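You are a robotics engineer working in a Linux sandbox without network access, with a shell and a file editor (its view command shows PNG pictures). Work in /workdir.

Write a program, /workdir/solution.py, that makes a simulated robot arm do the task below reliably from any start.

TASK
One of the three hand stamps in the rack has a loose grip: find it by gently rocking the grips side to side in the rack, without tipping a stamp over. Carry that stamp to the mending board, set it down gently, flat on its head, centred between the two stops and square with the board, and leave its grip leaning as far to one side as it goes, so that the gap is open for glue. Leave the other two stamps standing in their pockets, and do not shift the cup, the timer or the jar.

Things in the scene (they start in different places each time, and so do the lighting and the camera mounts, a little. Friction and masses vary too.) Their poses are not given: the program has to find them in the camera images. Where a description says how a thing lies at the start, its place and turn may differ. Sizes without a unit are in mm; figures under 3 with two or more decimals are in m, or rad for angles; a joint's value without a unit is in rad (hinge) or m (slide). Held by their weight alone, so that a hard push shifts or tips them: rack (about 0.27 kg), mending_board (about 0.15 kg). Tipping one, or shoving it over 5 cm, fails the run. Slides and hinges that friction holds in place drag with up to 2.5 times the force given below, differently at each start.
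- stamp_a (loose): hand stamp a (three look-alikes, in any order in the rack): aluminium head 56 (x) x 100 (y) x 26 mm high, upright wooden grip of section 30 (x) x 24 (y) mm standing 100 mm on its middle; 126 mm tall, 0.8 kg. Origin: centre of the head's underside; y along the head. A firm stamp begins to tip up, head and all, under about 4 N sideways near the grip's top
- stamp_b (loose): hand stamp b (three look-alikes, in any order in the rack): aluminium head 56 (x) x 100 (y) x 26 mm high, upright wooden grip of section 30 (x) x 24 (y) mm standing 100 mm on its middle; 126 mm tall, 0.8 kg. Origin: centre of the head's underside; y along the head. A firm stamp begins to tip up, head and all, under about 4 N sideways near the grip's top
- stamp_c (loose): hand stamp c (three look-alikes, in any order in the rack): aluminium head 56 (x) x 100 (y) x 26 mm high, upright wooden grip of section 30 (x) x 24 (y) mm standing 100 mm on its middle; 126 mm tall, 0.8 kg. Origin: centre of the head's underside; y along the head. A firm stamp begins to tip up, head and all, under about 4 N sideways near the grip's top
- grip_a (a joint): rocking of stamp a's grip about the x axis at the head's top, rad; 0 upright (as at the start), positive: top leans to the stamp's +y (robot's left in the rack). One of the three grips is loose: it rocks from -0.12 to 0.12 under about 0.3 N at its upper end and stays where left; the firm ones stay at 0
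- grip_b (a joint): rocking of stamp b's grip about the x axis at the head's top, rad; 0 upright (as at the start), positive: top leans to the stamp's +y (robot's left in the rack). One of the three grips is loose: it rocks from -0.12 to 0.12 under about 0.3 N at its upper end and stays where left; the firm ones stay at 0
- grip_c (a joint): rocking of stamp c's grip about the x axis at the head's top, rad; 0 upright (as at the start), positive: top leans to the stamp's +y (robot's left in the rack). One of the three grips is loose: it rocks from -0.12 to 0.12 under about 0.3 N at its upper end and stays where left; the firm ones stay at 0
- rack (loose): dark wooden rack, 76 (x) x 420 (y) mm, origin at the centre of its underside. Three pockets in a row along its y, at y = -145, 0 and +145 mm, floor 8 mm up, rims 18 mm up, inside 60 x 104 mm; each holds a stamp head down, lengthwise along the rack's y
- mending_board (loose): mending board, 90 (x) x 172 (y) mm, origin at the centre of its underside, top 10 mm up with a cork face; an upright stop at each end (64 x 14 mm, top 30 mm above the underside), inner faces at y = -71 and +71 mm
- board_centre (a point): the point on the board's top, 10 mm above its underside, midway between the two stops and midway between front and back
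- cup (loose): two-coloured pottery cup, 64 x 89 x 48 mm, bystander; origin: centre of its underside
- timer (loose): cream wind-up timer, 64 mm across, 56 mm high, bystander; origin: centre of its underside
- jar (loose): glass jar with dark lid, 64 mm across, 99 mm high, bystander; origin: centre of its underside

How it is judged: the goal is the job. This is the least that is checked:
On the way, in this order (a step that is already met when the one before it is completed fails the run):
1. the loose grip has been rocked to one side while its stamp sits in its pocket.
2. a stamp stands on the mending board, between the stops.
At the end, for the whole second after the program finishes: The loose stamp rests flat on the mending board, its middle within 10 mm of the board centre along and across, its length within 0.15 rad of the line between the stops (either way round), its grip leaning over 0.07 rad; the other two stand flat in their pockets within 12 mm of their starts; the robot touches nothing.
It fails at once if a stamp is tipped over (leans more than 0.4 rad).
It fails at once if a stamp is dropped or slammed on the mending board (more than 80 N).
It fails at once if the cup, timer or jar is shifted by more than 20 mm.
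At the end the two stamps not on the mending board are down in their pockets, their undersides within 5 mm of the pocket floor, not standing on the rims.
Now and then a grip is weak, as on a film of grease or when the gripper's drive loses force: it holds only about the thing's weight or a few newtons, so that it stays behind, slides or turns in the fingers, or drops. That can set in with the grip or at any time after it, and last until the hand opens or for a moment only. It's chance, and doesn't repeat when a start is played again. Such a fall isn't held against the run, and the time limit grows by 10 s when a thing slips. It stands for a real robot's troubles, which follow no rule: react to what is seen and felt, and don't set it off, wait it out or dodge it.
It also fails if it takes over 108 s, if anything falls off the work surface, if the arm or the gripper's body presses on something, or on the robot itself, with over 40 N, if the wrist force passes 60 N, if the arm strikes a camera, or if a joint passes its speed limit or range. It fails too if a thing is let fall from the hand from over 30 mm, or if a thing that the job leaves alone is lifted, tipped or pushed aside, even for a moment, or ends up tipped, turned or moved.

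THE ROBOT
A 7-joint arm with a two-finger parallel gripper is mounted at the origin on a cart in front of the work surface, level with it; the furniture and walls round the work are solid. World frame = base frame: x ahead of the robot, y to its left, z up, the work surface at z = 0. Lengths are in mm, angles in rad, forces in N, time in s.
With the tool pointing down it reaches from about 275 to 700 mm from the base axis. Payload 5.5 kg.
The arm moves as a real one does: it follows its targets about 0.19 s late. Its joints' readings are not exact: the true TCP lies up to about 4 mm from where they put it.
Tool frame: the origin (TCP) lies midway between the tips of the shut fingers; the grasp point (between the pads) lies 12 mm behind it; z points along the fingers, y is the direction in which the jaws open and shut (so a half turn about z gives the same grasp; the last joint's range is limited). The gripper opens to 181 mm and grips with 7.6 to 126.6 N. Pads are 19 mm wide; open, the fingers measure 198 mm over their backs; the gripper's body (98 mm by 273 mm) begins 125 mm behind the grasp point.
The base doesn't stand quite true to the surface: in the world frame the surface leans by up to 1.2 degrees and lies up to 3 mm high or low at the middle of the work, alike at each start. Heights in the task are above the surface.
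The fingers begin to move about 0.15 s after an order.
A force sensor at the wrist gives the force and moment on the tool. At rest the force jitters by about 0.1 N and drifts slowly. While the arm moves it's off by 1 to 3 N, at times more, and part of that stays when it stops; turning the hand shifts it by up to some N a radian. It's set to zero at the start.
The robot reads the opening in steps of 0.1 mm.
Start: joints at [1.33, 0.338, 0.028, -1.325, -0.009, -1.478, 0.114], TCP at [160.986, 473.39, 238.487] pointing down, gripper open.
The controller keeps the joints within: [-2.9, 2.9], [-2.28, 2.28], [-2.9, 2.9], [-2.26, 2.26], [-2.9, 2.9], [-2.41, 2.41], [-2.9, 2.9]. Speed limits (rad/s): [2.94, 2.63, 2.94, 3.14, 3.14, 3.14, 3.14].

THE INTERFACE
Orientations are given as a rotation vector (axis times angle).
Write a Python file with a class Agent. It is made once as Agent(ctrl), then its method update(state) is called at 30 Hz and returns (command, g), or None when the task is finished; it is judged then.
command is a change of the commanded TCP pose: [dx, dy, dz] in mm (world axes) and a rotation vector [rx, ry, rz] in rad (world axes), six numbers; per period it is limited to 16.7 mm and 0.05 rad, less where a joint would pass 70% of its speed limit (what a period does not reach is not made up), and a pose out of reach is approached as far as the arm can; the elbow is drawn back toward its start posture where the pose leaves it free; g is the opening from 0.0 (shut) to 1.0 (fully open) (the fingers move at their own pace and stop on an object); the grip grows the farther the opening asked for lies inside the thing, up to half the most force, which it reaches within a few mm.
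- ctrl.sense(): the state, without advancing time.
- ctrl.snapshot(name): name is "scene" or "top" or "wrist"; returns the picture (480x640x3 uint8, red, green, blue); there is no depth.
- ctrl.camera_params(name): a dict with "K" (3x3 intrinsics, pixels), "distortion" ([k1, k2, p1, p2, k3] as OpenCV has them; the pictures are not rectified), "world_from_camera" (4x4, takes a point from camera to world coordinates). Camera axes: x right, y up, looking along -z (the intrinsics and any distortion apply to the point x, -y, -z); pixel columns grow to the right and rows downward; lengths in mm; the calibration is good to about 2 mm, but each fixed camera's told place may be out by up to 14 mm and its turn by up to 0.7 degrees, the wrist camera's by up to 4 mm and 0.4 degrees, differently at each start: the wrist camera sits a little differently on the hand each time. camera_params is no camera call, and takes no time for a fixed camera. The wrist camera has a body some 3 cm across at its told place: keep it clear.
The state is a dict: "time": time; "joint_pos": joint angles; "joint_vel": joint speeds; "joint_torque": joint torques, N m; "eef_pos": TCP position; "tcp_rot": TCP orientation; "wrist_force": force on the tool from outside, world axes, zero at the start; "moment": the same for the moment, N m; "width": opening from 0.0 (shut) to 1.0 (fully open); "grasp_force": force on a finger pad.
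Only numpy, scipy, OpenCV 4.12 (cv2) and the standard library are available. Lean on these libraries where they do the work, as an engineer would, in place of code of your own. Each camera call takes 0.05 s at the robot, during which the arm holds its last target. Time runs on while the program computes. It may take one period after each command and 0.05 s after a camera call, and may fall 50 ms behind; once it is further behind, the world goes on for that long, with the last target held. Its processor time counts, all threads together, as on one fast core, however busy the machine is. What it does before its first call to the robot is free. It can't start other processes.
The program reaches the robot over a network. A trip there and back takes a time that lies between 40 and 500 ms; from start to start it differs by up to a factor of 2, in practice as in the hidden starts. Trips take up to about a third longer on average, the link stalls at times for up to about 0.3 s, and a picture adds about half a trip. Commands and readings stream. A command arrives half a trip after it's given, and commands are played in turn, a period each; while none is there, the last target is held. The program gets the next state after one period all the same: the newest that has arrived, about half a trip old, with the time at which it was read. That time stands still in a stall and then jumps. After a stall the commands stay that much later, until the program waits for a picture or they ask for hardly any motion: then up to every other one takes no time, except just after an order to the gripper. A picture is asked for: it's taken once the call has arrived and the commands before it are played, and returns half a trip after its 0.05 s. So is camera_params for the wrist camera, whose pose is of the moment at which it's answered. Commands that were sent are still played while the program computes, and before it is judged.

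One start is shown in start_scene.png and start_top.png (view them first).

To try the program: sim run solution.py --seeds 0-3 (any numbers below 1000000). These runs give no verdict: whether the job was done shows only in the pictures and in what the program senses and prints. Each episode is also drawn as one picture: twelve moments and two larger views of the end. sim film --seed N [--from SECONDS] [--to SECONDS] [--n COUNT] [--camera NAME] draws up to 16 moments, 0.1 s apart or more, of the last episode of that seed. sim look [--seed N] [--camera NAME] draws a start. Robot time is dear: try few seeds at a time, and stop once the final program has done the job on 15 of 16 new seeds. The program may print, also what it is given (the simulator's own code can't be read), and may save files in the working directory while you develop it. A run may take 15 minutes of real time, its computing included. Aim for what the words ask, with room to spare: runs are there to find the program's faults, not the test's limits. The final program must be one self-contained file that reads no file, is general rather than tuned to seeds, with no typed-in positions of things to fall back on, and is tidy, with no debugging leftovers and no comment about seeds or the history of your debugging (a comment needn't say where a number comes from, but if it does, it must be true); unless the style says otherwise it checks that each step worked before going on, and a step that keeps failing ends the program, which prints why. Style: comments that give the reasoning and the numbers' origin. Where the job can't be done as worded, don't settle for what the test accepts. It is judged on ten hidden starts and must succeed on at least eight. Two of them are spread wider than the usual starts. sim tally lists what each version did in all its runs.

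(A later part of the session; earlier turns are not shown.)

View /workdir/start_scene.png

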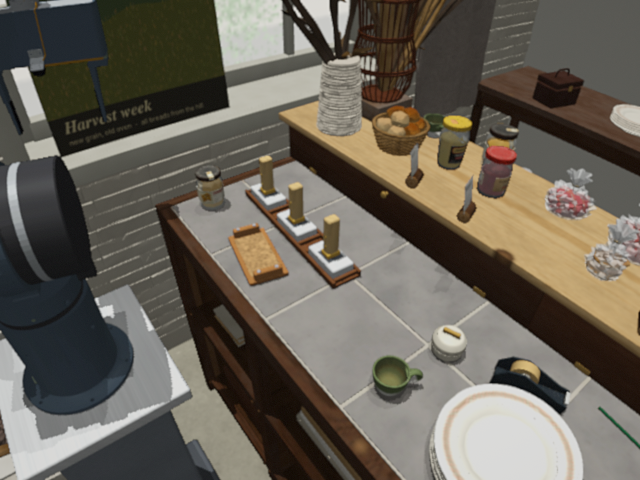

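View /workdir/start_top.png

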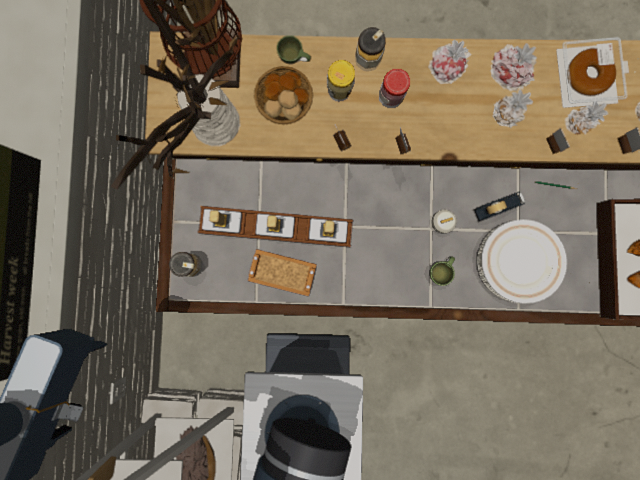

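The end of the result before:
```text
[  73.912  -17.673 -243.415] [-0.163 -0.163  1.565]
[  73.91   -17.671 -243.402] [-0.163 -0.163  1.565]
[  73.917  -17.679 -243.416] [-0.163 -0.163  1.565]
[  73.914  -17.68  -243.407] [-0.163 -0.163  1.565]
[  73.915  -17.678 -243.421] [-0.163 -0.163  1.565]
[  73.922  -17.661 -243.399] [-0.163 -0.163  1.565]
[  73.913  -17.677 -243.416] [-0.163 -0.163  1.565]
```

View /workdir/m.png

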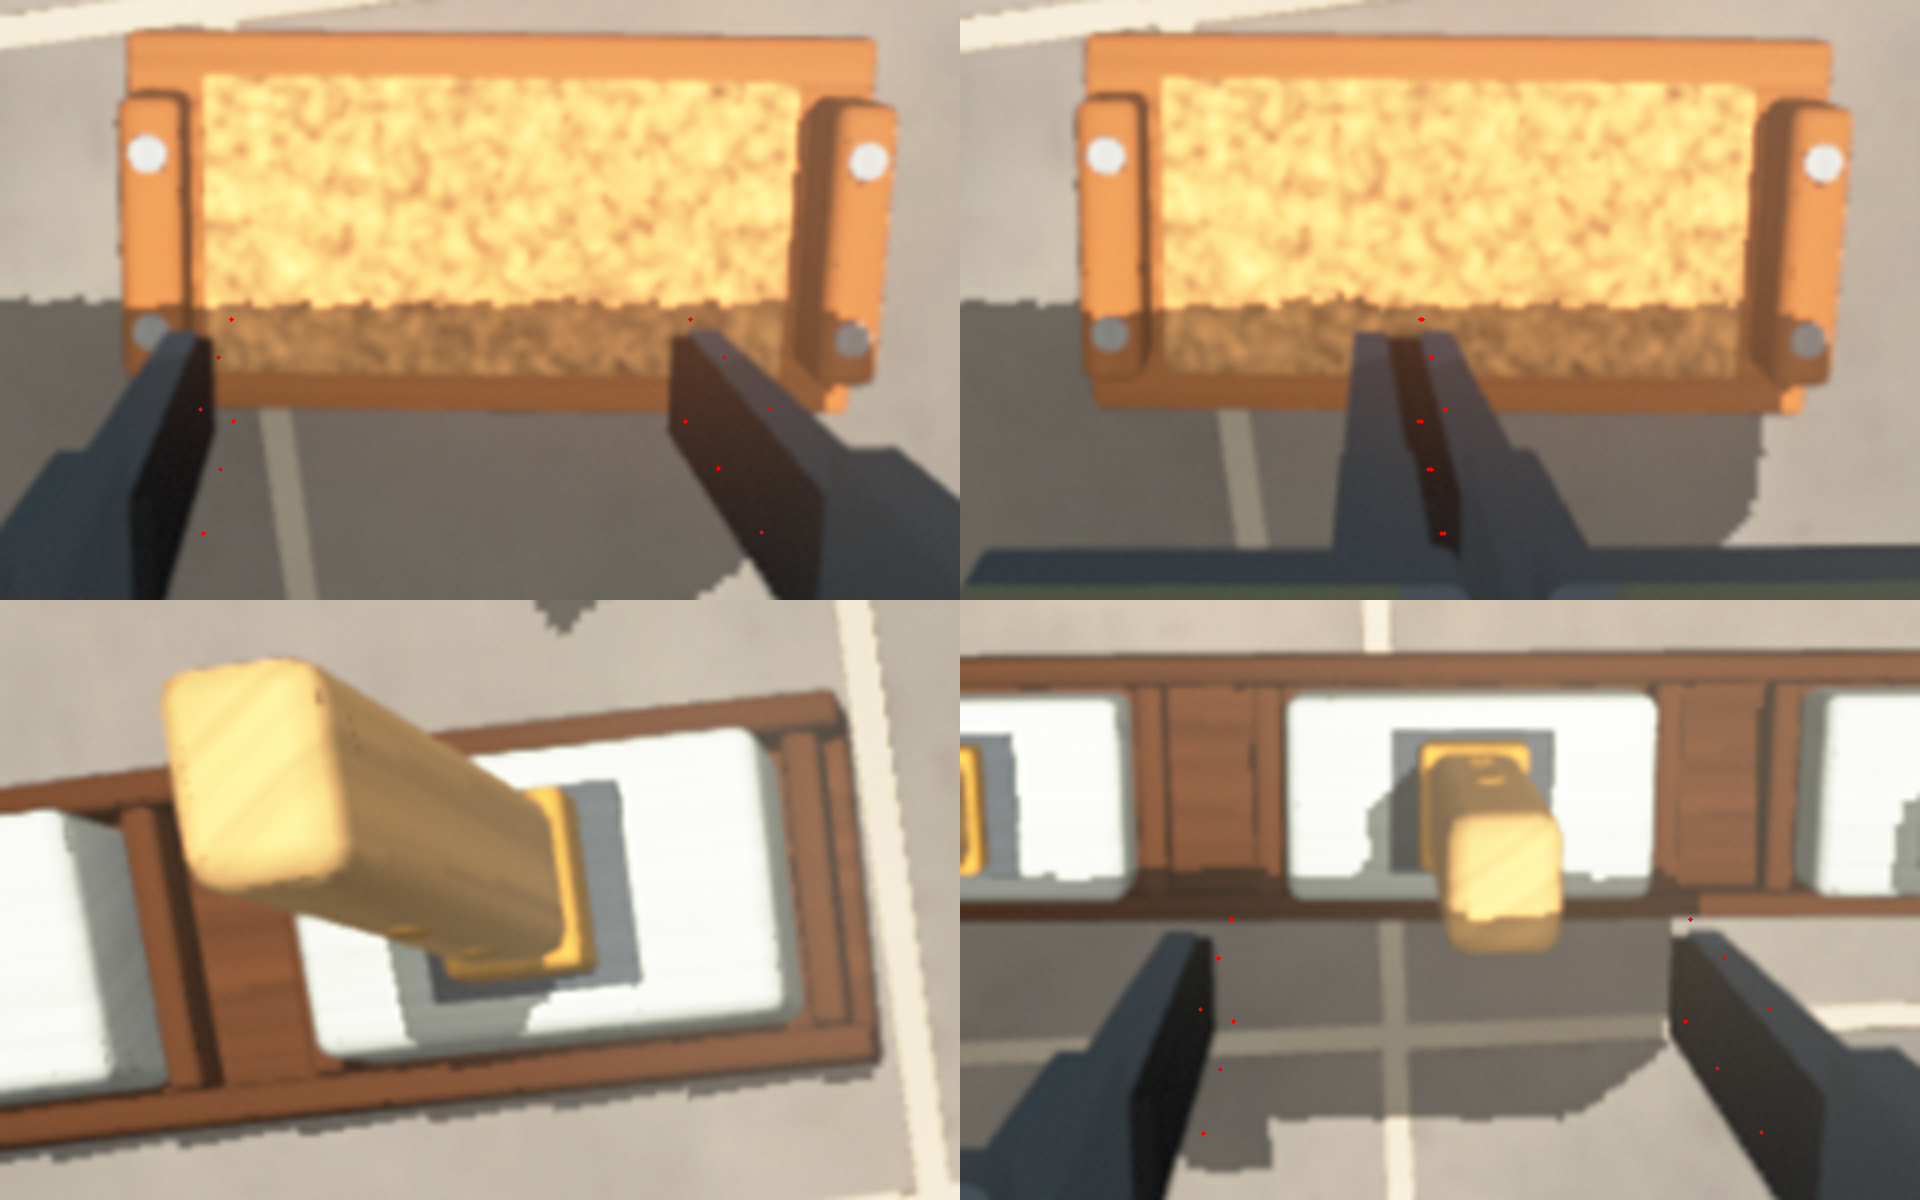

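```bash
cd /workdir; cat > part1.py <<'E'
"""Find the stamp with the loose grip, stand it on the mending board and lean its grip.

The top camera finds rack and board roughly; box models fitted to their outlines in wrist
pictures then place them precisely. Grips are rocked by closing one finger on them while
the arm stands still: the fingers creep smoothly where the arm sticks and slips by some
2 mm, and the wrist sensor is only trustworthy at rest.

Units are mm, rad, N and s. A pose is [x, y, z, yaw, pitch, roll, lean of the grip].
"""
from collections import deque, namedtuple
from itertools import product

import cv2
import numpy as np
from scipy.optimize import least_squares
from scipy.spatial.transform import Rotation

cv2.setNumThreads(1)  # processor time counts over all threads, so more of them gain nothing

# Sizes from the task description.
RATE = 30
FULL_OPENING = 181.0
POCKETS = (-145.0, 0.0, 145.0)
POCKET_FLOOR = 8.0
BOARD_TOP = 10.0
STOP_TOP = 30.0
HEAD_HEIGHT = 26.0
STAMP_HEIGHT = 126.0
GRIP_HALF = 12.0
FULL_LEAN = 0.12

UP = np.array([0.0, 0.0, 1.0])


class Failure(Exception):
    """A step did not work and trying again will not help."""


# ---------------------------------------------------------------- models

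# contrast: how a part differs from what lies behind it, as weights of (warmth, brightness).
Box = namedtuple("Box", "axes centre half contrast")
WARM, PALE_WOOD, METAL, DARK = (1.0, 0.0), (1.0, 0.5), (-1.0, 0.5), (-0.5, -1.0)


def make_pose(position, yaw):
    return np.r_[position, yaw, 0.0, 0.0, 0.0]


def axes_of(pose):
    return Rotation.from_euler("ZYX", pose[3:6]).as_matrix()


def point_on(pose, local):
    return pose[:3] + axes_of(pose) @ local


def boxes_at(pose, parts):
    axes = axes_of(pose)
    return [Box(axes, pose[:3] + axes @ centre, np.array(half, float), contrast)
            for centre, half, contrast in parts]


def stamp_model(pose):
    head, = boxes_at(pose, [((0, 0, 13), (28, 50, 13), METAL)])
    axes = head.axes @ cv2.Rodrigues(np.array([-pose[6], 0.0, 0.0]))[0]
    centre = pose[:3] + HEAD_HEIGHT * head.axes[:, 2] + 50 * axes[:, 2]
    return [head, Box(axes, centre, np.array([15.0, GRIP_HALF, 50.0]), PALE_WOOD)]


def rack_model(pose, filled=POCKETS):
    parts = [((0, 0, 9), (38, 210, 9), WARM)]
    for y in filled:
        parts += [((0, y, POCKET_FLOOR + 13), (28, 50, 13), METAL),
                  ((0, y, POCKET_FLOOR + 76), (15, GRIP_HALF, 50), PALE_WOOD)]
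    return boxes_at(pose, parts)


def board_model(pose):
    return boxes_at(pose, [((0, 0, 5), (45, 86, 5), WARM)]
                    + [((0, y, 20), (32, 7, 10), WARM) for y in (-78, 78)])


# ---------------------------------------------------------------- vision

def features(rgb):
    """Warmth (red against blue, which shadows hardly change) and brightness."""
    red, green, blue = np.moveaxis(np.float32(rgb), -1, 0)
    return np.stack([2 * (red - blue) / (red + blue + 20), np.sqrt(green) / 6], -1)


class View:
    """A picture, its camera, and the parts of the hand that block it."""

    def __init__(self, picture, params, axes, position, blockers=()):
        self.features = features(picture)
        self.K = np.asarray(params["K"], float)
        self.distortion = np.asarray(params["distortion"], float)
        self.axes = axes * [1, -1, -1]  # OpenCV's camera axes
        self.position = position
        self.blockers = list(blockers)

    def project(self, points):
        # Written out because cv2.projectPoints spends most of its time on a Jacobian.
        k1, k2, p1, p2, k3 = self.distortion
        x, y, z = np.moveaxis((points - self.position) @ self.axes, -1, 0)
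        x, y = x / z, y / z
        r2 = x * x + y * y
        gain = 1 + r2 * (k1 + r2 * (k2 + r2 * k3)) + 2 * p1 * y + 2 * p2 * x
        return np.stack([x * gain + p2 * r2, y * gain + p1 * r2], -1) @ self.K[:2, :2].T + self.K[:2, 2]

    def sample(self, pixels):
        return cv2.remap(self.features, np.float32(pixels), None, cv2.INTER_LINEAR,
                         borderMode=cv2.BORDER_REPLICATE)


class Plan:
    """The top picture redrawn as a map of a level plane that covers the arm's reach."""
    CELL = 4.0
    CORNER = np.array([220.0, -640.0])
    SHAPE = (150, 320)

    def __init__(self, view, height):
        self.xy = self.CORNER + self.CELL * np.moveaxis(np.indices(self.SHAPE), 0, -1)
        self.map = view.sample(view.project(np.dstack([self.xy, np.full(self.SHAPE, height)])))

    def find(self, patches):
        """Best pose and correlation of a pattern of (y, half x, half y, colour) rectangles."""
        _, half_x, half_y, _ = patches[0]
        best = (None, -1.0)
        for yaw in np.arange(-1.2, 1.21, 0.06):
            c, s = np.cos(yaw), np.sin(yaw)
            nx = int((half_x * c + half_y * abs(s)) / self.CELL)
            ny = int((half_x * abs(s) + half_y * c) / self.CELL)
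            gx, gy = np.mgrid[-nx:nx + 1, -ny:ny + 1] * self.CELL
            across, along = c * gx + s * gy, c * gy - s * gx
            masks = [(abs(across) < a) & (abs(along - y) < b) for y, a, b, _ in patches]
            template = np.zeros(gx.shape + (2,), np.float32)
            for mask, patch in zip(masks, patches):
                template[mask] = features(patch[3])
            match = cv2.matchTemplate(self.map, template, cv2.TM_CCOEFF_NORMED, mask=np.uint8(masks[0]))
            _, score, _, (j, i) = cv2.minMaxLoc(np.nan_to_num(match, posinf=0.0))
            if score > best[1]:
                best = (make_pose([*self.xy[i + nx, j + ny], 0.0], yaw), score)
        return best


# Rough colours as the top camera shows them; the correlation ignores gain and offset.
TILE = (135, 130, 125)
RACK_PATTERN = ([(0, 50, 222, TILE), (0, 38, 210, (80, 45, 28))]
                + [(y, 28, 50, (170, 175, 178)) for y in POCKETS]
                + [(y, 17, 17, (160, 130, 85)) for y in POCKETS])
BOARD_PATTERN = [(0, 60, 101, TILE), (0, 45, 86, (175, 120, 65))]


def hidden_by(box, eye, points):
    """Which points lie in or behind the box, grown by 1 mm (slab test on the sight lines)."""
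    origin = (eye - box.centre) @ box.axes
    rays = (points - eye) @ box.axes + 1e-9
    near, far = np.sort([(-box.half - 1 - origin) / rays, (box.half + 1 - origin) / rays], axis=0)
    return np.maximum(near.max(1), 0) < np.minimum(far.min(1), 1)


class Outline:
    """Points, 4 mm apart, on the visible silhouettes of some boxes in one view."""

    def __init__(self, view, boxes, blockers):
        self.view = view
        rows = []
        for index, box in enumerate(boxes):
            eye = (view.position - box.centre) @ box.axes
            local, along = [], []
            for a, sign_b, sign_c in product(range(3), (-1, 1), (-1, 1)):
                b, c = (a + 1) % 3, (a + 2) % 3
                if (sign_b * eye[b] > box.half[b]) != (sign_c * eye[c] > box.half[c]):
                    reach = max(box.half[a] - 5, box.half[a] / 2)  # corners are rounded
                    edge = np.zeros((int(reach / 2) + 2, 3))
                    edge[:, a] = np.linspace(-reach, reach, len(edge))
                    edge[:, b], edge[:, c] = sign_b * box.half[b], sign_c * box.half[c]
                    local.append(edge)
                    along.append(np.tile(box.axes[:, a], (len(edge), 1)))
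            local = np.vstack(local)
            points = box.centre + local @ box.axes.T
            pixels = view.project(points)
            normal = (view.project(points + np.vstack(along)) - pixels)[:, ::-1] * [1, -1]
            outward = np.sign(np.sum(normal * (pixels - view.project(box.centre)), 1))
            normal *= (outward / (np.linalg.norm(normal, axis=1) + 1e-9))[:, None]
            seen = np.all((pixels > 8) & (pixels < [632, 472]), 1)
            for other in [*boxes, *blockers, *view.blockers]:
                if other is not box:
                    seen &= ~hidden_by(other, view.position, points)
            labels = np.tile([*box.contrast, index], (len(local), 1))
            rows.append(np.hstack([local, normal, labels])[seen])
        self.local, self.normal, self.contrast, owner = np.split(np.vstack(rows), [3, 5, 7], axis=1)
        self.owner = owner.ravel().astype(int)

    def points(self, boxes):
        axes = np.array([box.axes for box in boxes])[self.owner]
        centres = np.array([box.centre for box in boxes])[self.owner]
        return centres + np.einsum("nij,nj->ni", axes, self.local)

    def response(self, pixels, span):
        """Inside less outside, in the expected direction, at pixels[trial, point]."""
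        step = self.view.sample(pixels - span * self.normal) - self.view.sample(pixels + span * self.normal)
        return np.einsum("tnf,nf->tn", step, self.contrast)

    def edges(self, boxes, reach):
        """The best edge within reach pixels along each normal, and whether it is a real one."""
        offsets = np.arange(-reach, reach + 0.1, 0.25)
        pixels = self.view.project(self.points(boxes)) + offsets[:, None, None] * self.normal
        response = self.response(pixels, 1.0)
        best, each = response.argmax(0), np.arange(len(self.owner))
        found = (response[best, each] > 0.07) & (best > 0) & (best < len(offsets) - 1)
        return pixels[best, each], found


def fit(model, guess, spread, views, search, blockers=()):
    """Fit a model's outline to the views; returns the pose and the share of outline matched.

    spread is how far each number of the pose may plausibly lie from the guess (0: fixed).
    All level shifts up to search mm are tried first, then the edges draw the pose in.
    """
    def outlines(boxes):
        return [o for o in (Outline(view, boxes, blockers) for view in views) if len(o.owner)]

    def misses(trial):
        boxes = model(trial)
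        return np.concatenate([np.sum((o.view.project(o.points(boxes)) - target) * o.normal, 1)[found]
                               for o, target, found in matches])

    def pose_for(scaled):
        pose = centre.copy()
        pose[spread > 0] += scaled * spread[spread > 0]
        return pose

    centre, spread = np.array(guess, float), np.array(spread, float)
    steps = np.arange(-search, search + 0.1, 2.5)
    shifts = np.array(list(product(steps, steps, [0.0])))
    boxes = model(centre)
    votes = np.zeros(len(shifts))
    for o in outlines(boxes):
        votes += np.clip(o.response(o.view.project(o.points(boxes) + shifts[:, None]), 2.5), -0.1, 0.25).sum(1)
    centre[:3] += shifts[votes.argmax()]

    scaled = np.zeros(np.count_nonzero(spread))
    for reach in (7, 5, 3, 3):
        boxes = model(pose_for(scaled))
        matches = [(o, *o.edges(boxes, reach)) for o in outlines(boxes)]
        if not matches:
            return centre, 0.0
        scaled = least_squares(lambda x: np.r_[misses(pose_for(x)), x], scaled,
                               loss="cauchy", max_nfev=6).x
    pose = pose_for(scaled)
    return pose, np.sum(abs(misses(pose)) < 1.5) / sum(len(o.owner) for o, _, _ in matches)


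class WristCamera:
    """The wrist camera's mount, kept in the tool frame so that it is asked for only once."""

    def __init__(self, params, state):
        tool = Rotation.from_rotvec(state["tcp_rot"]).as_matrix()
        told = np.asarray(params["world_from_camera"], float)
        self.params = params
        self.axes = tool.T @ told[:3, :3]
        self.offset = tool.T @ (told[:3, 3] - state["eef_pos"])

    def view(self, picture, state):
        tool, tcp = Rotation.from_rotvec(state["tcp_rot"]).as_matrix(), state["eef_pos"]
        pad = state["width"] * FULL_OPENING / 2
        # Boxes that cover the gripper's body and fingers as this camera sees them.
        hand = [((0, 0, -160), (30, 140, 23))] + [((0, s * (pad + 10), -70), (11, 11, 71)) for s in (-1, 1)]
        blockers = [Box(tool, tcp + tool @ centre, np.array(half, float), DARK) for centre, half in hand]
        return View(picture, self.params, tool @ self.axes, tcp + tool @ self.offset, blockers)

    def calibrate(self, picture, state):
        """Shift the mount until the fingertips appear where they are; True if they were found.

        The told mount may be out by 4 mm and 0.4 degrees: too much to stop a pad just short of a grip.
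        """
        tool, tcp = Rotation.from_rotvec(state["tcp_rot"]).as_matrix(), state["eef_pos"]
        pad = state["width"] * FULL_OPENING / 2

        def fingertips(pose):  # 19 mm wide and (198 - 181) / 2 mm thick
            return [Box(tool, pose[:3] + tool @ [0, s * (pad + 4.25), -20], np.array([9.5, 4.25, 20]), DARK)
                    for s in (-1, 1)]

        view = self.view(picture, state)
        # The fingers' backs slope, so they are masked out of the outline.
        view.blockers = [Box(tool, tcp + tool @ [0, s * (pad + 8.5), -20], np.array([9.5, 0, 20]), DARK)
                         for s in (-1, 1)][:0]
        seen, matched = fit(fingertips, make_pose(tcp, 0.0), [4, 4, 2, 0, 0, 0, 0], [view], 7.5)
        print(tool.T @ (seen[:3] - tcp), matched)
        if matched > 0.4:
            self.offset = self.offset - tool.T @ (seen[:3] - tcp)
        return matched > 0.4
E
cat > tv.py <<'E'
from part1 import *
import pickle,time
np.set_printoptions(precision=3,suppress=True,linewidth=200)
L,P=pickle.load(open('d/p1_1.pkl','rb'))
n,im,p,st=P[0];T=p['world_from_camera'];v=View(im,p,T[:3,:3],T[:3,3]);t=time.process_time()
R=Plan(v,26).find(RACK_PATTERN);B=Plan(v,12).find(BOARD_PATTERN);print(R,B,time.process_time()-t)
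W=[q for q in P if q[0]=='wrist' and q[3]['width']>.2]
for n,im,p,st in W[::-1]:
    w=WristCamera(p,st);w.calibrate(im,st)
V=[w.view(q[1],q[3]) for q in W]
for vs in [[v] for v in V]+[[V[0],V[2]],V]:
    t=time.process_time()
    r=fit(rack_model,R[0],[10,10,10,.05,.01,.02,0],vs,35)
    print(r,fit(board_model,B[0],[10,10,10,.05,.01,.01,0],vs,35),time.process_time()-t)
for y,v in zip(POCKETS,V[2:]):
    g=r[0].copy();g[:3]=point_on(g,[0,y,8]);print(g,fit(stamp_model,g,[5,5,3,.05,0,0,.1],[v],5))
E
python3 tv.py
```

```text
(array([624.  , 132.  ,   0.  ,  -0.06,   0.  ,   0.  ,   0.  ]), 0.7166932821273804) (array([ 488.  , -140.  ,    0.  ,   -0.12,    0.  ,    0.  ,    0.  ]), 0.7851919531822205) 1.031990824
[-1.428 -3.352 -1.572] 0.78125
[-1.43  -3.367 -2.295] 0.765625
[-1.431 -3.352 -1.374] 0.765625
[-1.465 -3.422 -1.024] 0.78125
[-1.447 -3.35  -1.412] 0.78125
(array([628.471, 118.363, -13.6  ,  -0.036,  -0.001,   0.002,   0.   ]), np.float64(0.7753846153846153)) (array([ 489.016, -158.423,   -8.545,   -0.131,   -0.021,   -0.004,    0.   ]), np.float64(0.917910447761194)) 0.10798453100000005
(array([633.547, 116.711, -12.816,  -0.04 ,  -0.009,  -0.029,   0.   ]), np.float64(0.8016877637130801)) (array([ 493.599, -159.605,   -5.69 ,   -0.129,   -0.038,   -0.002,    0.   ]), np.float64(1.0)) 0.08928318500000021
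(array([629.649, 117.205, -13.055,  -0.036,  -0.007,   0.001,   0.   ]), np.float64(0.7229166666666667)) (array([ 491.303, -159.597,   -6.434,   -0.127,    0.   ,    0.001,    0.   ]), np.float64(1.0)) 0.11310986300000003
(array([629.18 , 115.171, -15.377,  -0.034,  -0.005,  -0.007,   0.   ]), np.float64(0.7124463519313304)) (array([ 494.01 , -157.294,    0.502,   -0.129,   -0.001,   -0.001,    0.   ]), np.float64(1.0)) 0.10048733200000015
(array([629.884, 114.274, -15.153,  -0.034,  -0.003,  -0.006,   0.   ]), np.float64(0.7621247113163973)) (array([ 494.066, -159.167,   -1.159,   -0.127,   -0.   ,   -0.   ,    0.   ]), np.float64(1.0)) 0.0960919149999997
(array([629.001, 117.592, -15.925,  -0.036,  -0.002,  -0.004,   0.   ]), np.float64(0.7401477832512315)) (array([ 489.103, -158.602,   -8.841,   -0.13 ,    0.002,    0.002,    0.   ]), np.float64(0.8727272727272727)) 0.17724343200000003
(array([629.12 , 115.877, -16.949,  -0.036,  -0.003,  -0.001,   0.   ]), np.float64(0.6335877862595419)) (array([ 493.618, -159.243,   -4.735,   -0.13 ,   -0.074,    0.005,    0.   ]), np.float64(0.6927536231884058)) 0.5345699120000003
[623.937 -29.026  -8.868  -0.036  -0.003  -0.001   0.   ] (array([624.908, -28.924,  -3.456,  -0.031,  -0.003,  -0.001,   0.005]), np.float64(0.7426470588235294))
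[629.098 115.883  -8.949  -0.036  -0.003  -0.001   0.   ] (array([629.77 , 116.114,  -2.931,  -0.034,  -0.003,  -0.001,   0.009]), np.float64(0.7058823529411765))
[634.259 260.791  -9.03   -0.036  -0.003  -0.001   0.   ] (array([635.196, 259.424,  -5.916,  -0.038,  -0.003,  -0.001,   0.013]), np.float64(0.6838235294117647))
```

```bash
cd /workdir; cat > ov.py <<'E'
import cv2,numpy as np
def overlay(O,im,v,boxes,c,w=240,h=150,k=4,blockers=()):
    u=v.project(np.array(c));x=int(np.clip(u[0]-w/2,0,640-w));y=int(np.clip(u[1]-h/2,0,480-h))
    o=cv2.resize(im[y:y+h,x:x+w,::-1],None,fx=k,fy=k,interpolation=cv2.INTER_CUBIC)
    ol=O(v,boxes,blockers)
    for q in v.project(ol.points(boxes)): cv2.circle(o,tuple(((q-[x,y]+.5)*k).astype(int)),1,(0,0,255),-1)
    return o
E
cat >> tv.py <<'E'
from ov import *
a=fit(rack_model,R[0],[10,10,10,.05,.01,.02,0],[V[3]],35)[0]
b=fit(board_model,B[0],[10,10,10,.05,.01,.01,0],[V[0]],35)[0]
c=fit(rack_model,R[0],[10,10,10,.05,.01,.02,0],[V[1]],35)[0]
cv2.imwrite('m.png',np.vstack([overlay(Outline,W[3][1],V[3],rack_model(a),a[:3],480),np.hstack([overlay(Outline,W[0][1],V[0],board_model(b),b[:3]),overlay(Outline,W[1][1],V[1],rack_model(c),point_on(c,[0,-145,50]))])]))
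E
python3 tv.py >/dev/null
```

View /workdir/m.png

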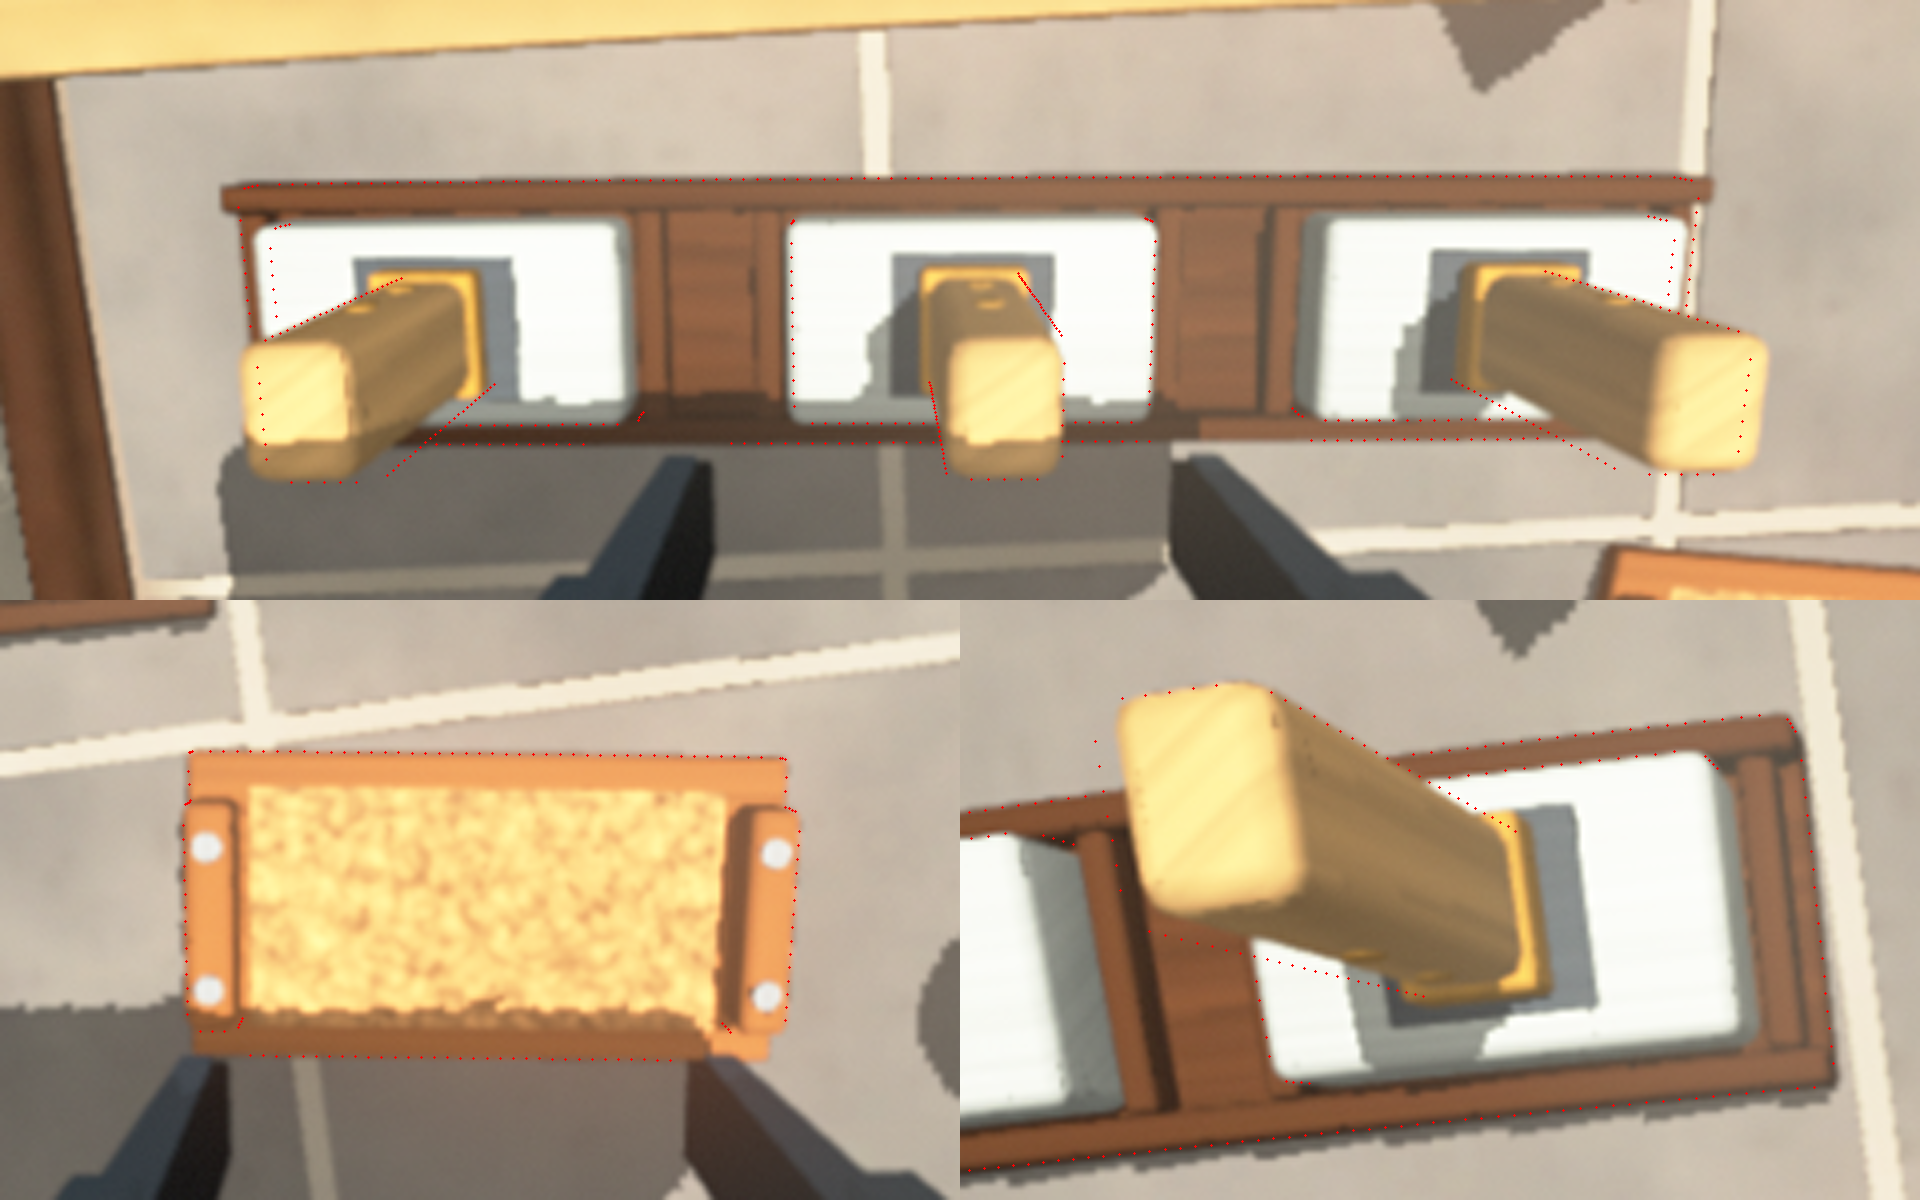

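```bash
cd /workdir; python3 - <<'E'
s=open('part1.py').read()
a=s.index('# contrast: how'); b=s.index('def make_pose')
s=s[:a]+'''Box = namedtuple("Box", "axes centre half look")
# contrast: how a part differs from what lies behind it, as weights of (warmth, brightness);
# rounding: radius of its edges along x, y and z, estimated from wrist pictures.
Look = namedtuple("Look", "contrast rounding")
WOOD = Look((1.0, 0.0), (0.5, 0.5, 0.5))
GRIP = Look((1.0, 0.5), (2.0, 2.0, 6.0))
METAL = Look((-1.0, 0.5), (1.5, 1.5, 4.0))
DARK = Look((-0.3, -1.0), (0.0, 0.0, 0.0))


'''+s[b:]
a=s.index('def boxes_at'); b=s.index('# ------',a)
s=s[:a]+'''def boxes_at(axes, origin, parts):
    return [Box(axes, origin + axes @ centre, np.array(half, float), look) for centre, half, look in parts]


def stamp_model(pose, sunk=0.0):
    """Head and grip; sunk is how much of the head a pocket hides."""
    axes = axes_of(pose)
    leaning = axes @ cv2.Rodrigues(np.array([-pose[6], 0.0, 0.0]))[0]
    head = ((0, 0, (HEAD_HEIGHT + sunk) / 2), (28, 50, (HEAD_HEIGHT - sunk) / 2), METAL)
    grip = ((0, 0, 50), (15, GRIP_HALF, 50), GRIP)
    return boxes_at(axes, pose[:3], [head]) + boxes_at(leaning, pose[:3] + HEAD_HEIGHT * axes[:, 2], [grip])


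def pocketed_stamp_model(pose):
    return stamp_model(pose, sunk=RIM_TOP - POCKET_FLOOR)


def rack_model(pose, filled=POCKETS):
    axes = axes_of(pose)
    parts = [((0, 0, RIM_TOP / 2), (38, 210, RIM_TOP / 2), WOOD)]
    for y in filled:  # heads from just over the rims up
        parts += [((0, y, 26.5), (28, 50, 7.5), METAL), ((0, y, 84), (15, GRIP_HALF, 50), GRIP)]
    return boxes_at(axes, pose[:3], parts)


def board_model(pose):
    stops = [((0, y, 20), (32, 7, 10), WOOD) for y in (-78, 78)]
    return boxes_at(axes_of(pose), pose[:3], [((0, 0, 5), (45, 86, 5), WOOD)] + stops)


'''+s[b:]
s=s.replace("BOARD_TOP = 10.0","RIM_TOP = 18.0\nBOARD_TOP = 10.0")
a=s.index('def hidden_by'); b=s.index('            seen = np.all')
s=s[:a]+'''def hidden_by(box, eye, points):
    """Which points lie in, on or behind the box (slab test on the sight lines)."""
    origin = (eye - box.centre) @ box.axes
    rays = (points - eye) @ box.axes + 1e-9
    half = box.half + 0.8
    near, far = np.sort([(-half - origin) / rays, (half - origin) / rays], axis=0)
    return np.maximum(near.max(1), 0) < np.minimum(far.min(1), 1)


def silhouette(box, view):
    """Points about 3 pixels apart on a rounded box's outline and their edges' directions, box frame."""
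    eye = (view.position - box.centre) @ box.axes
    points, directions = [], []
    for a, signs in product(range(3), product((-1, 1), repeat=2)):
        corner, direction = np.insert(signs, a, 0), np.eye(3)[a]
        if np.sum(corner * eye > box.half) != 1:  # an outline edge has one face turned to the eye
            continue
        radius = box.look.rounding[a]
        middle = corner * (box.half - radius)
        outward = np.cross(direction, eye - middle)
        middle += radius * np.sign(outward @ corner) * outward / np.linalg.norm(outward)
        ends = middle + np.outer([-1, 1], direction) * max(box.half[a] - 5, box.half[a] / 2)
        length = np.linalg.norm(np.diff(view.project(box.centre + ends @ box.axes.T), axis=0))
        points.append(np.linspace(*ends, int(length / 3) + 2))
        directions.append(np.tile(direction, (len(points[-1]), 1)))
    return np.vstack(points), np.vstack(directions)


class Outline:
    """The visible outline of some boxes in one view."""

    def __init__(self, view, boxes, blockers):
        self.view = view
        rows = []
        for index, box in enumerate(boxes):
            local, directions = silhouette(box, view)
            points = box.centre + local @ box.axes.T
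            pixels = view.project(points)
            normal = (view.project(points + directions @ box.axes.T) - pixels)[:, ::-1] * [1, -1]
            outward = np.sign(np.sum(normal * (pixels - view.project(box.centre)), 1))
            normal *= (outward / (np.linalg.norm(normal, axis=1) + 1e-9))[:, None]
'''+s[b:]
s=s.replace("*box.contrast","*box.look.contrast")
a=s.index('    scaled = np.zeros(np.count'); b=s.index('class WristCamera')
s=s[:a]+'''    # The last unknown is a common outward shift of all edges, in pixels: blur and glare make
    # things look a little larger or smaller, which would otherwise be taken for depth.
    unknowns = np.zeros(np.count_nonzero(spread) + 1)
    for reach in (7, 5, 3, 3):
        boxes = model(pose_for(unknowns))
        matches = [(o, *o.edges(boxes, reach)) for o in outlines(boxes)]
        if not matches:
            return centre, 0.0
        unknowns = least_squares(lambda x: np.r_[misses(pose_for(x)) + x[-1], x], unknowns,
                                 loss="cauchy", max_nfev=6).x
    pose = pose_for(unknowns)
    return pose, np.sum(abs(misses(pose)) < 1.5) / sum(len(o.owner) for o, _, _ in matches)


'''+s[b:]
s=s.replace("def pose_for(scaled)","def pose_for(unknowns)").replace("+= scaled *","+= unknowns[:-1] *")
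a=s.index('        hand = [((0, 0, -160)'); b=s.index('    def calibrate')
s=s[:a]+'''        hand = [((0, 0, -160), (30, 140, 23), DARK)]
        hand += [((0, side * (pad + 10), -70), (11, 11, 71), DARK) for side in (-1, 1)]
        return View(picture, self.params, tool @ self.axes, tcp + tool @ self.offset, boxes_at(tool, tcp, hand))

'''+s[b:]
a=s.index('        def fingertips'); b=s.index('        print(tool.T')
s=s[:a]+'''        def fingertips(pose):  # 19 mm wide and (198 - 181) / 2 mm thick
            return boxes_at(tool, pose[:3], [((0, s * (pad + 4.25), -20), (9.5, 4.25, 20), DARK) for s in (-1, 1)])

        view = self.view(picture, state)
        view.blockers = []
        seen, matched = fit(fingertips, make_pose(tcp, 0.0), [4, 4, 2, 0, 0, 0, 0], [view], 7.5)
'''+s[b:]
open('part1.py','w').write(s)
E
sed -i 's/fit(stamp_model/fit(pocketed_stamp_model/' tv.py; python3 tv.py
```

View /workdir/m.png

```text
(array([624.  , 132.  ,   0.  ,  -0.06,   0.  ,   0.  ,   0.  ]), 0.7166932821273804) (array([ 488.  , -140.  ,    0.  ,   -0.12,    0.  ,    0.  ,    0.  ]), 0.7851919531822205) 1.1215609169999998
[-1.56  -3.339 -0.547] 0.7121212121212122
[-1.619 -3.334 -0.994] 0.6865671641791045
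[-1.554 -3.32  -0.331] 0.696969696969697
[-1.579 -3.387 -0.525] 0.696969696969697
[-1.581 -3.313 -0.411] 0.7121212121212122
(array([628.495, 117.988, -13.316,  -0.036,  -0.001,  -0.003,   0.   ]), np.float64(0.8097345132743363)) (array([ 489.922, -158.115,   -3.134,   -0.131,   -0.001,   -0.001,    0.   ]), np.float64(0.9246575342465754)) 0.17178241000000005
(array([633.918, 118.053, -13.772,  -0.038,   0.001,  -0.014,   0.   ]), np.float64(0.6367924528301887)) (array([ 494.199, -159.421,   -2.344,   -0.13 ,   -0.008,   -0.   ,    0.   ]), np.float64(1.0)) 0.15783794399999973
(array([630.733, 117.387,  -7.514,  -0.036,   0.001,   0.002,   0.   ]), np.float64(0.8580645161290322)) (array([ 492.505, -158.946,   -3.711,   -0.126,    0.   ,    0.   ,    0.   ]), np.float64(1.0)) 0.17179743800000002
(array([630.648, 116.459,  -7.139,  -0.034,   0.002,  -0.004,   0.   ]), np.float64(0.8714524207011686)) (array([ 493.986, -157.735,    0.084,   -0.131,   -0.001,   -0.   ,    0.   ]), np.float64(1.0)) 0.1615928929999999
(array([630.665, 114.32 , -11.068,  -0.034,   0.002,  -0.011,   0.   ]), np.float64(0.8556149732620321)) (array([ 494.433, -159.169,   -0.345,   -0.126,   -0.   ,   -0.   ,    0.   ]), np.float64(1.0)) 0.15551121199999995
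(array([629.103, 117.982, -16.027,  -0.037,   0.002,  -0.005,   0.   ]), np.float64(0.7122774133083412)) (array([ 489.064, -158.615,   -8.735,   -0.13 ,    0.005,   -0.002,    0.   ]), np.float64(0.8713450292397661)) 0.289142408
(array([631.336, 116.141,  -5.945,  -0.033,   0.001,  -0.004,   0.   ]), np.float64(0.6785446361590397)) (array([ 494.154, -159.097,   -2.006,   -0.13 ,   -0.019,   -0.003,    0.   ]), np.float64(0.7237851662404092)) 0.9813140419999997
[626.492 -28.749   2.567  -0.033   0.001  -0.004   0.   ] (array([625.656, -28.6  ,  -1.542,  -0.031,   0.001,  -0.004,   0.007]), np.float64(0.8571428571428571))
[631.345 116.169   2.055  -0.033   0.001  -0.004   0.   ] (array([630.142, 116.179,  -2.951,  -0.034,   0.001,  -0.004,   0.007]), np.float64(0.856))
[636.197 261.087   1.543  -0.033   0.001  -0.004   0.   ] (array([636.479, 260.211,  -0.755,  -0.038,   0.001,  -0.004,   0.008]), np.float64(0.8888888888888888))
```

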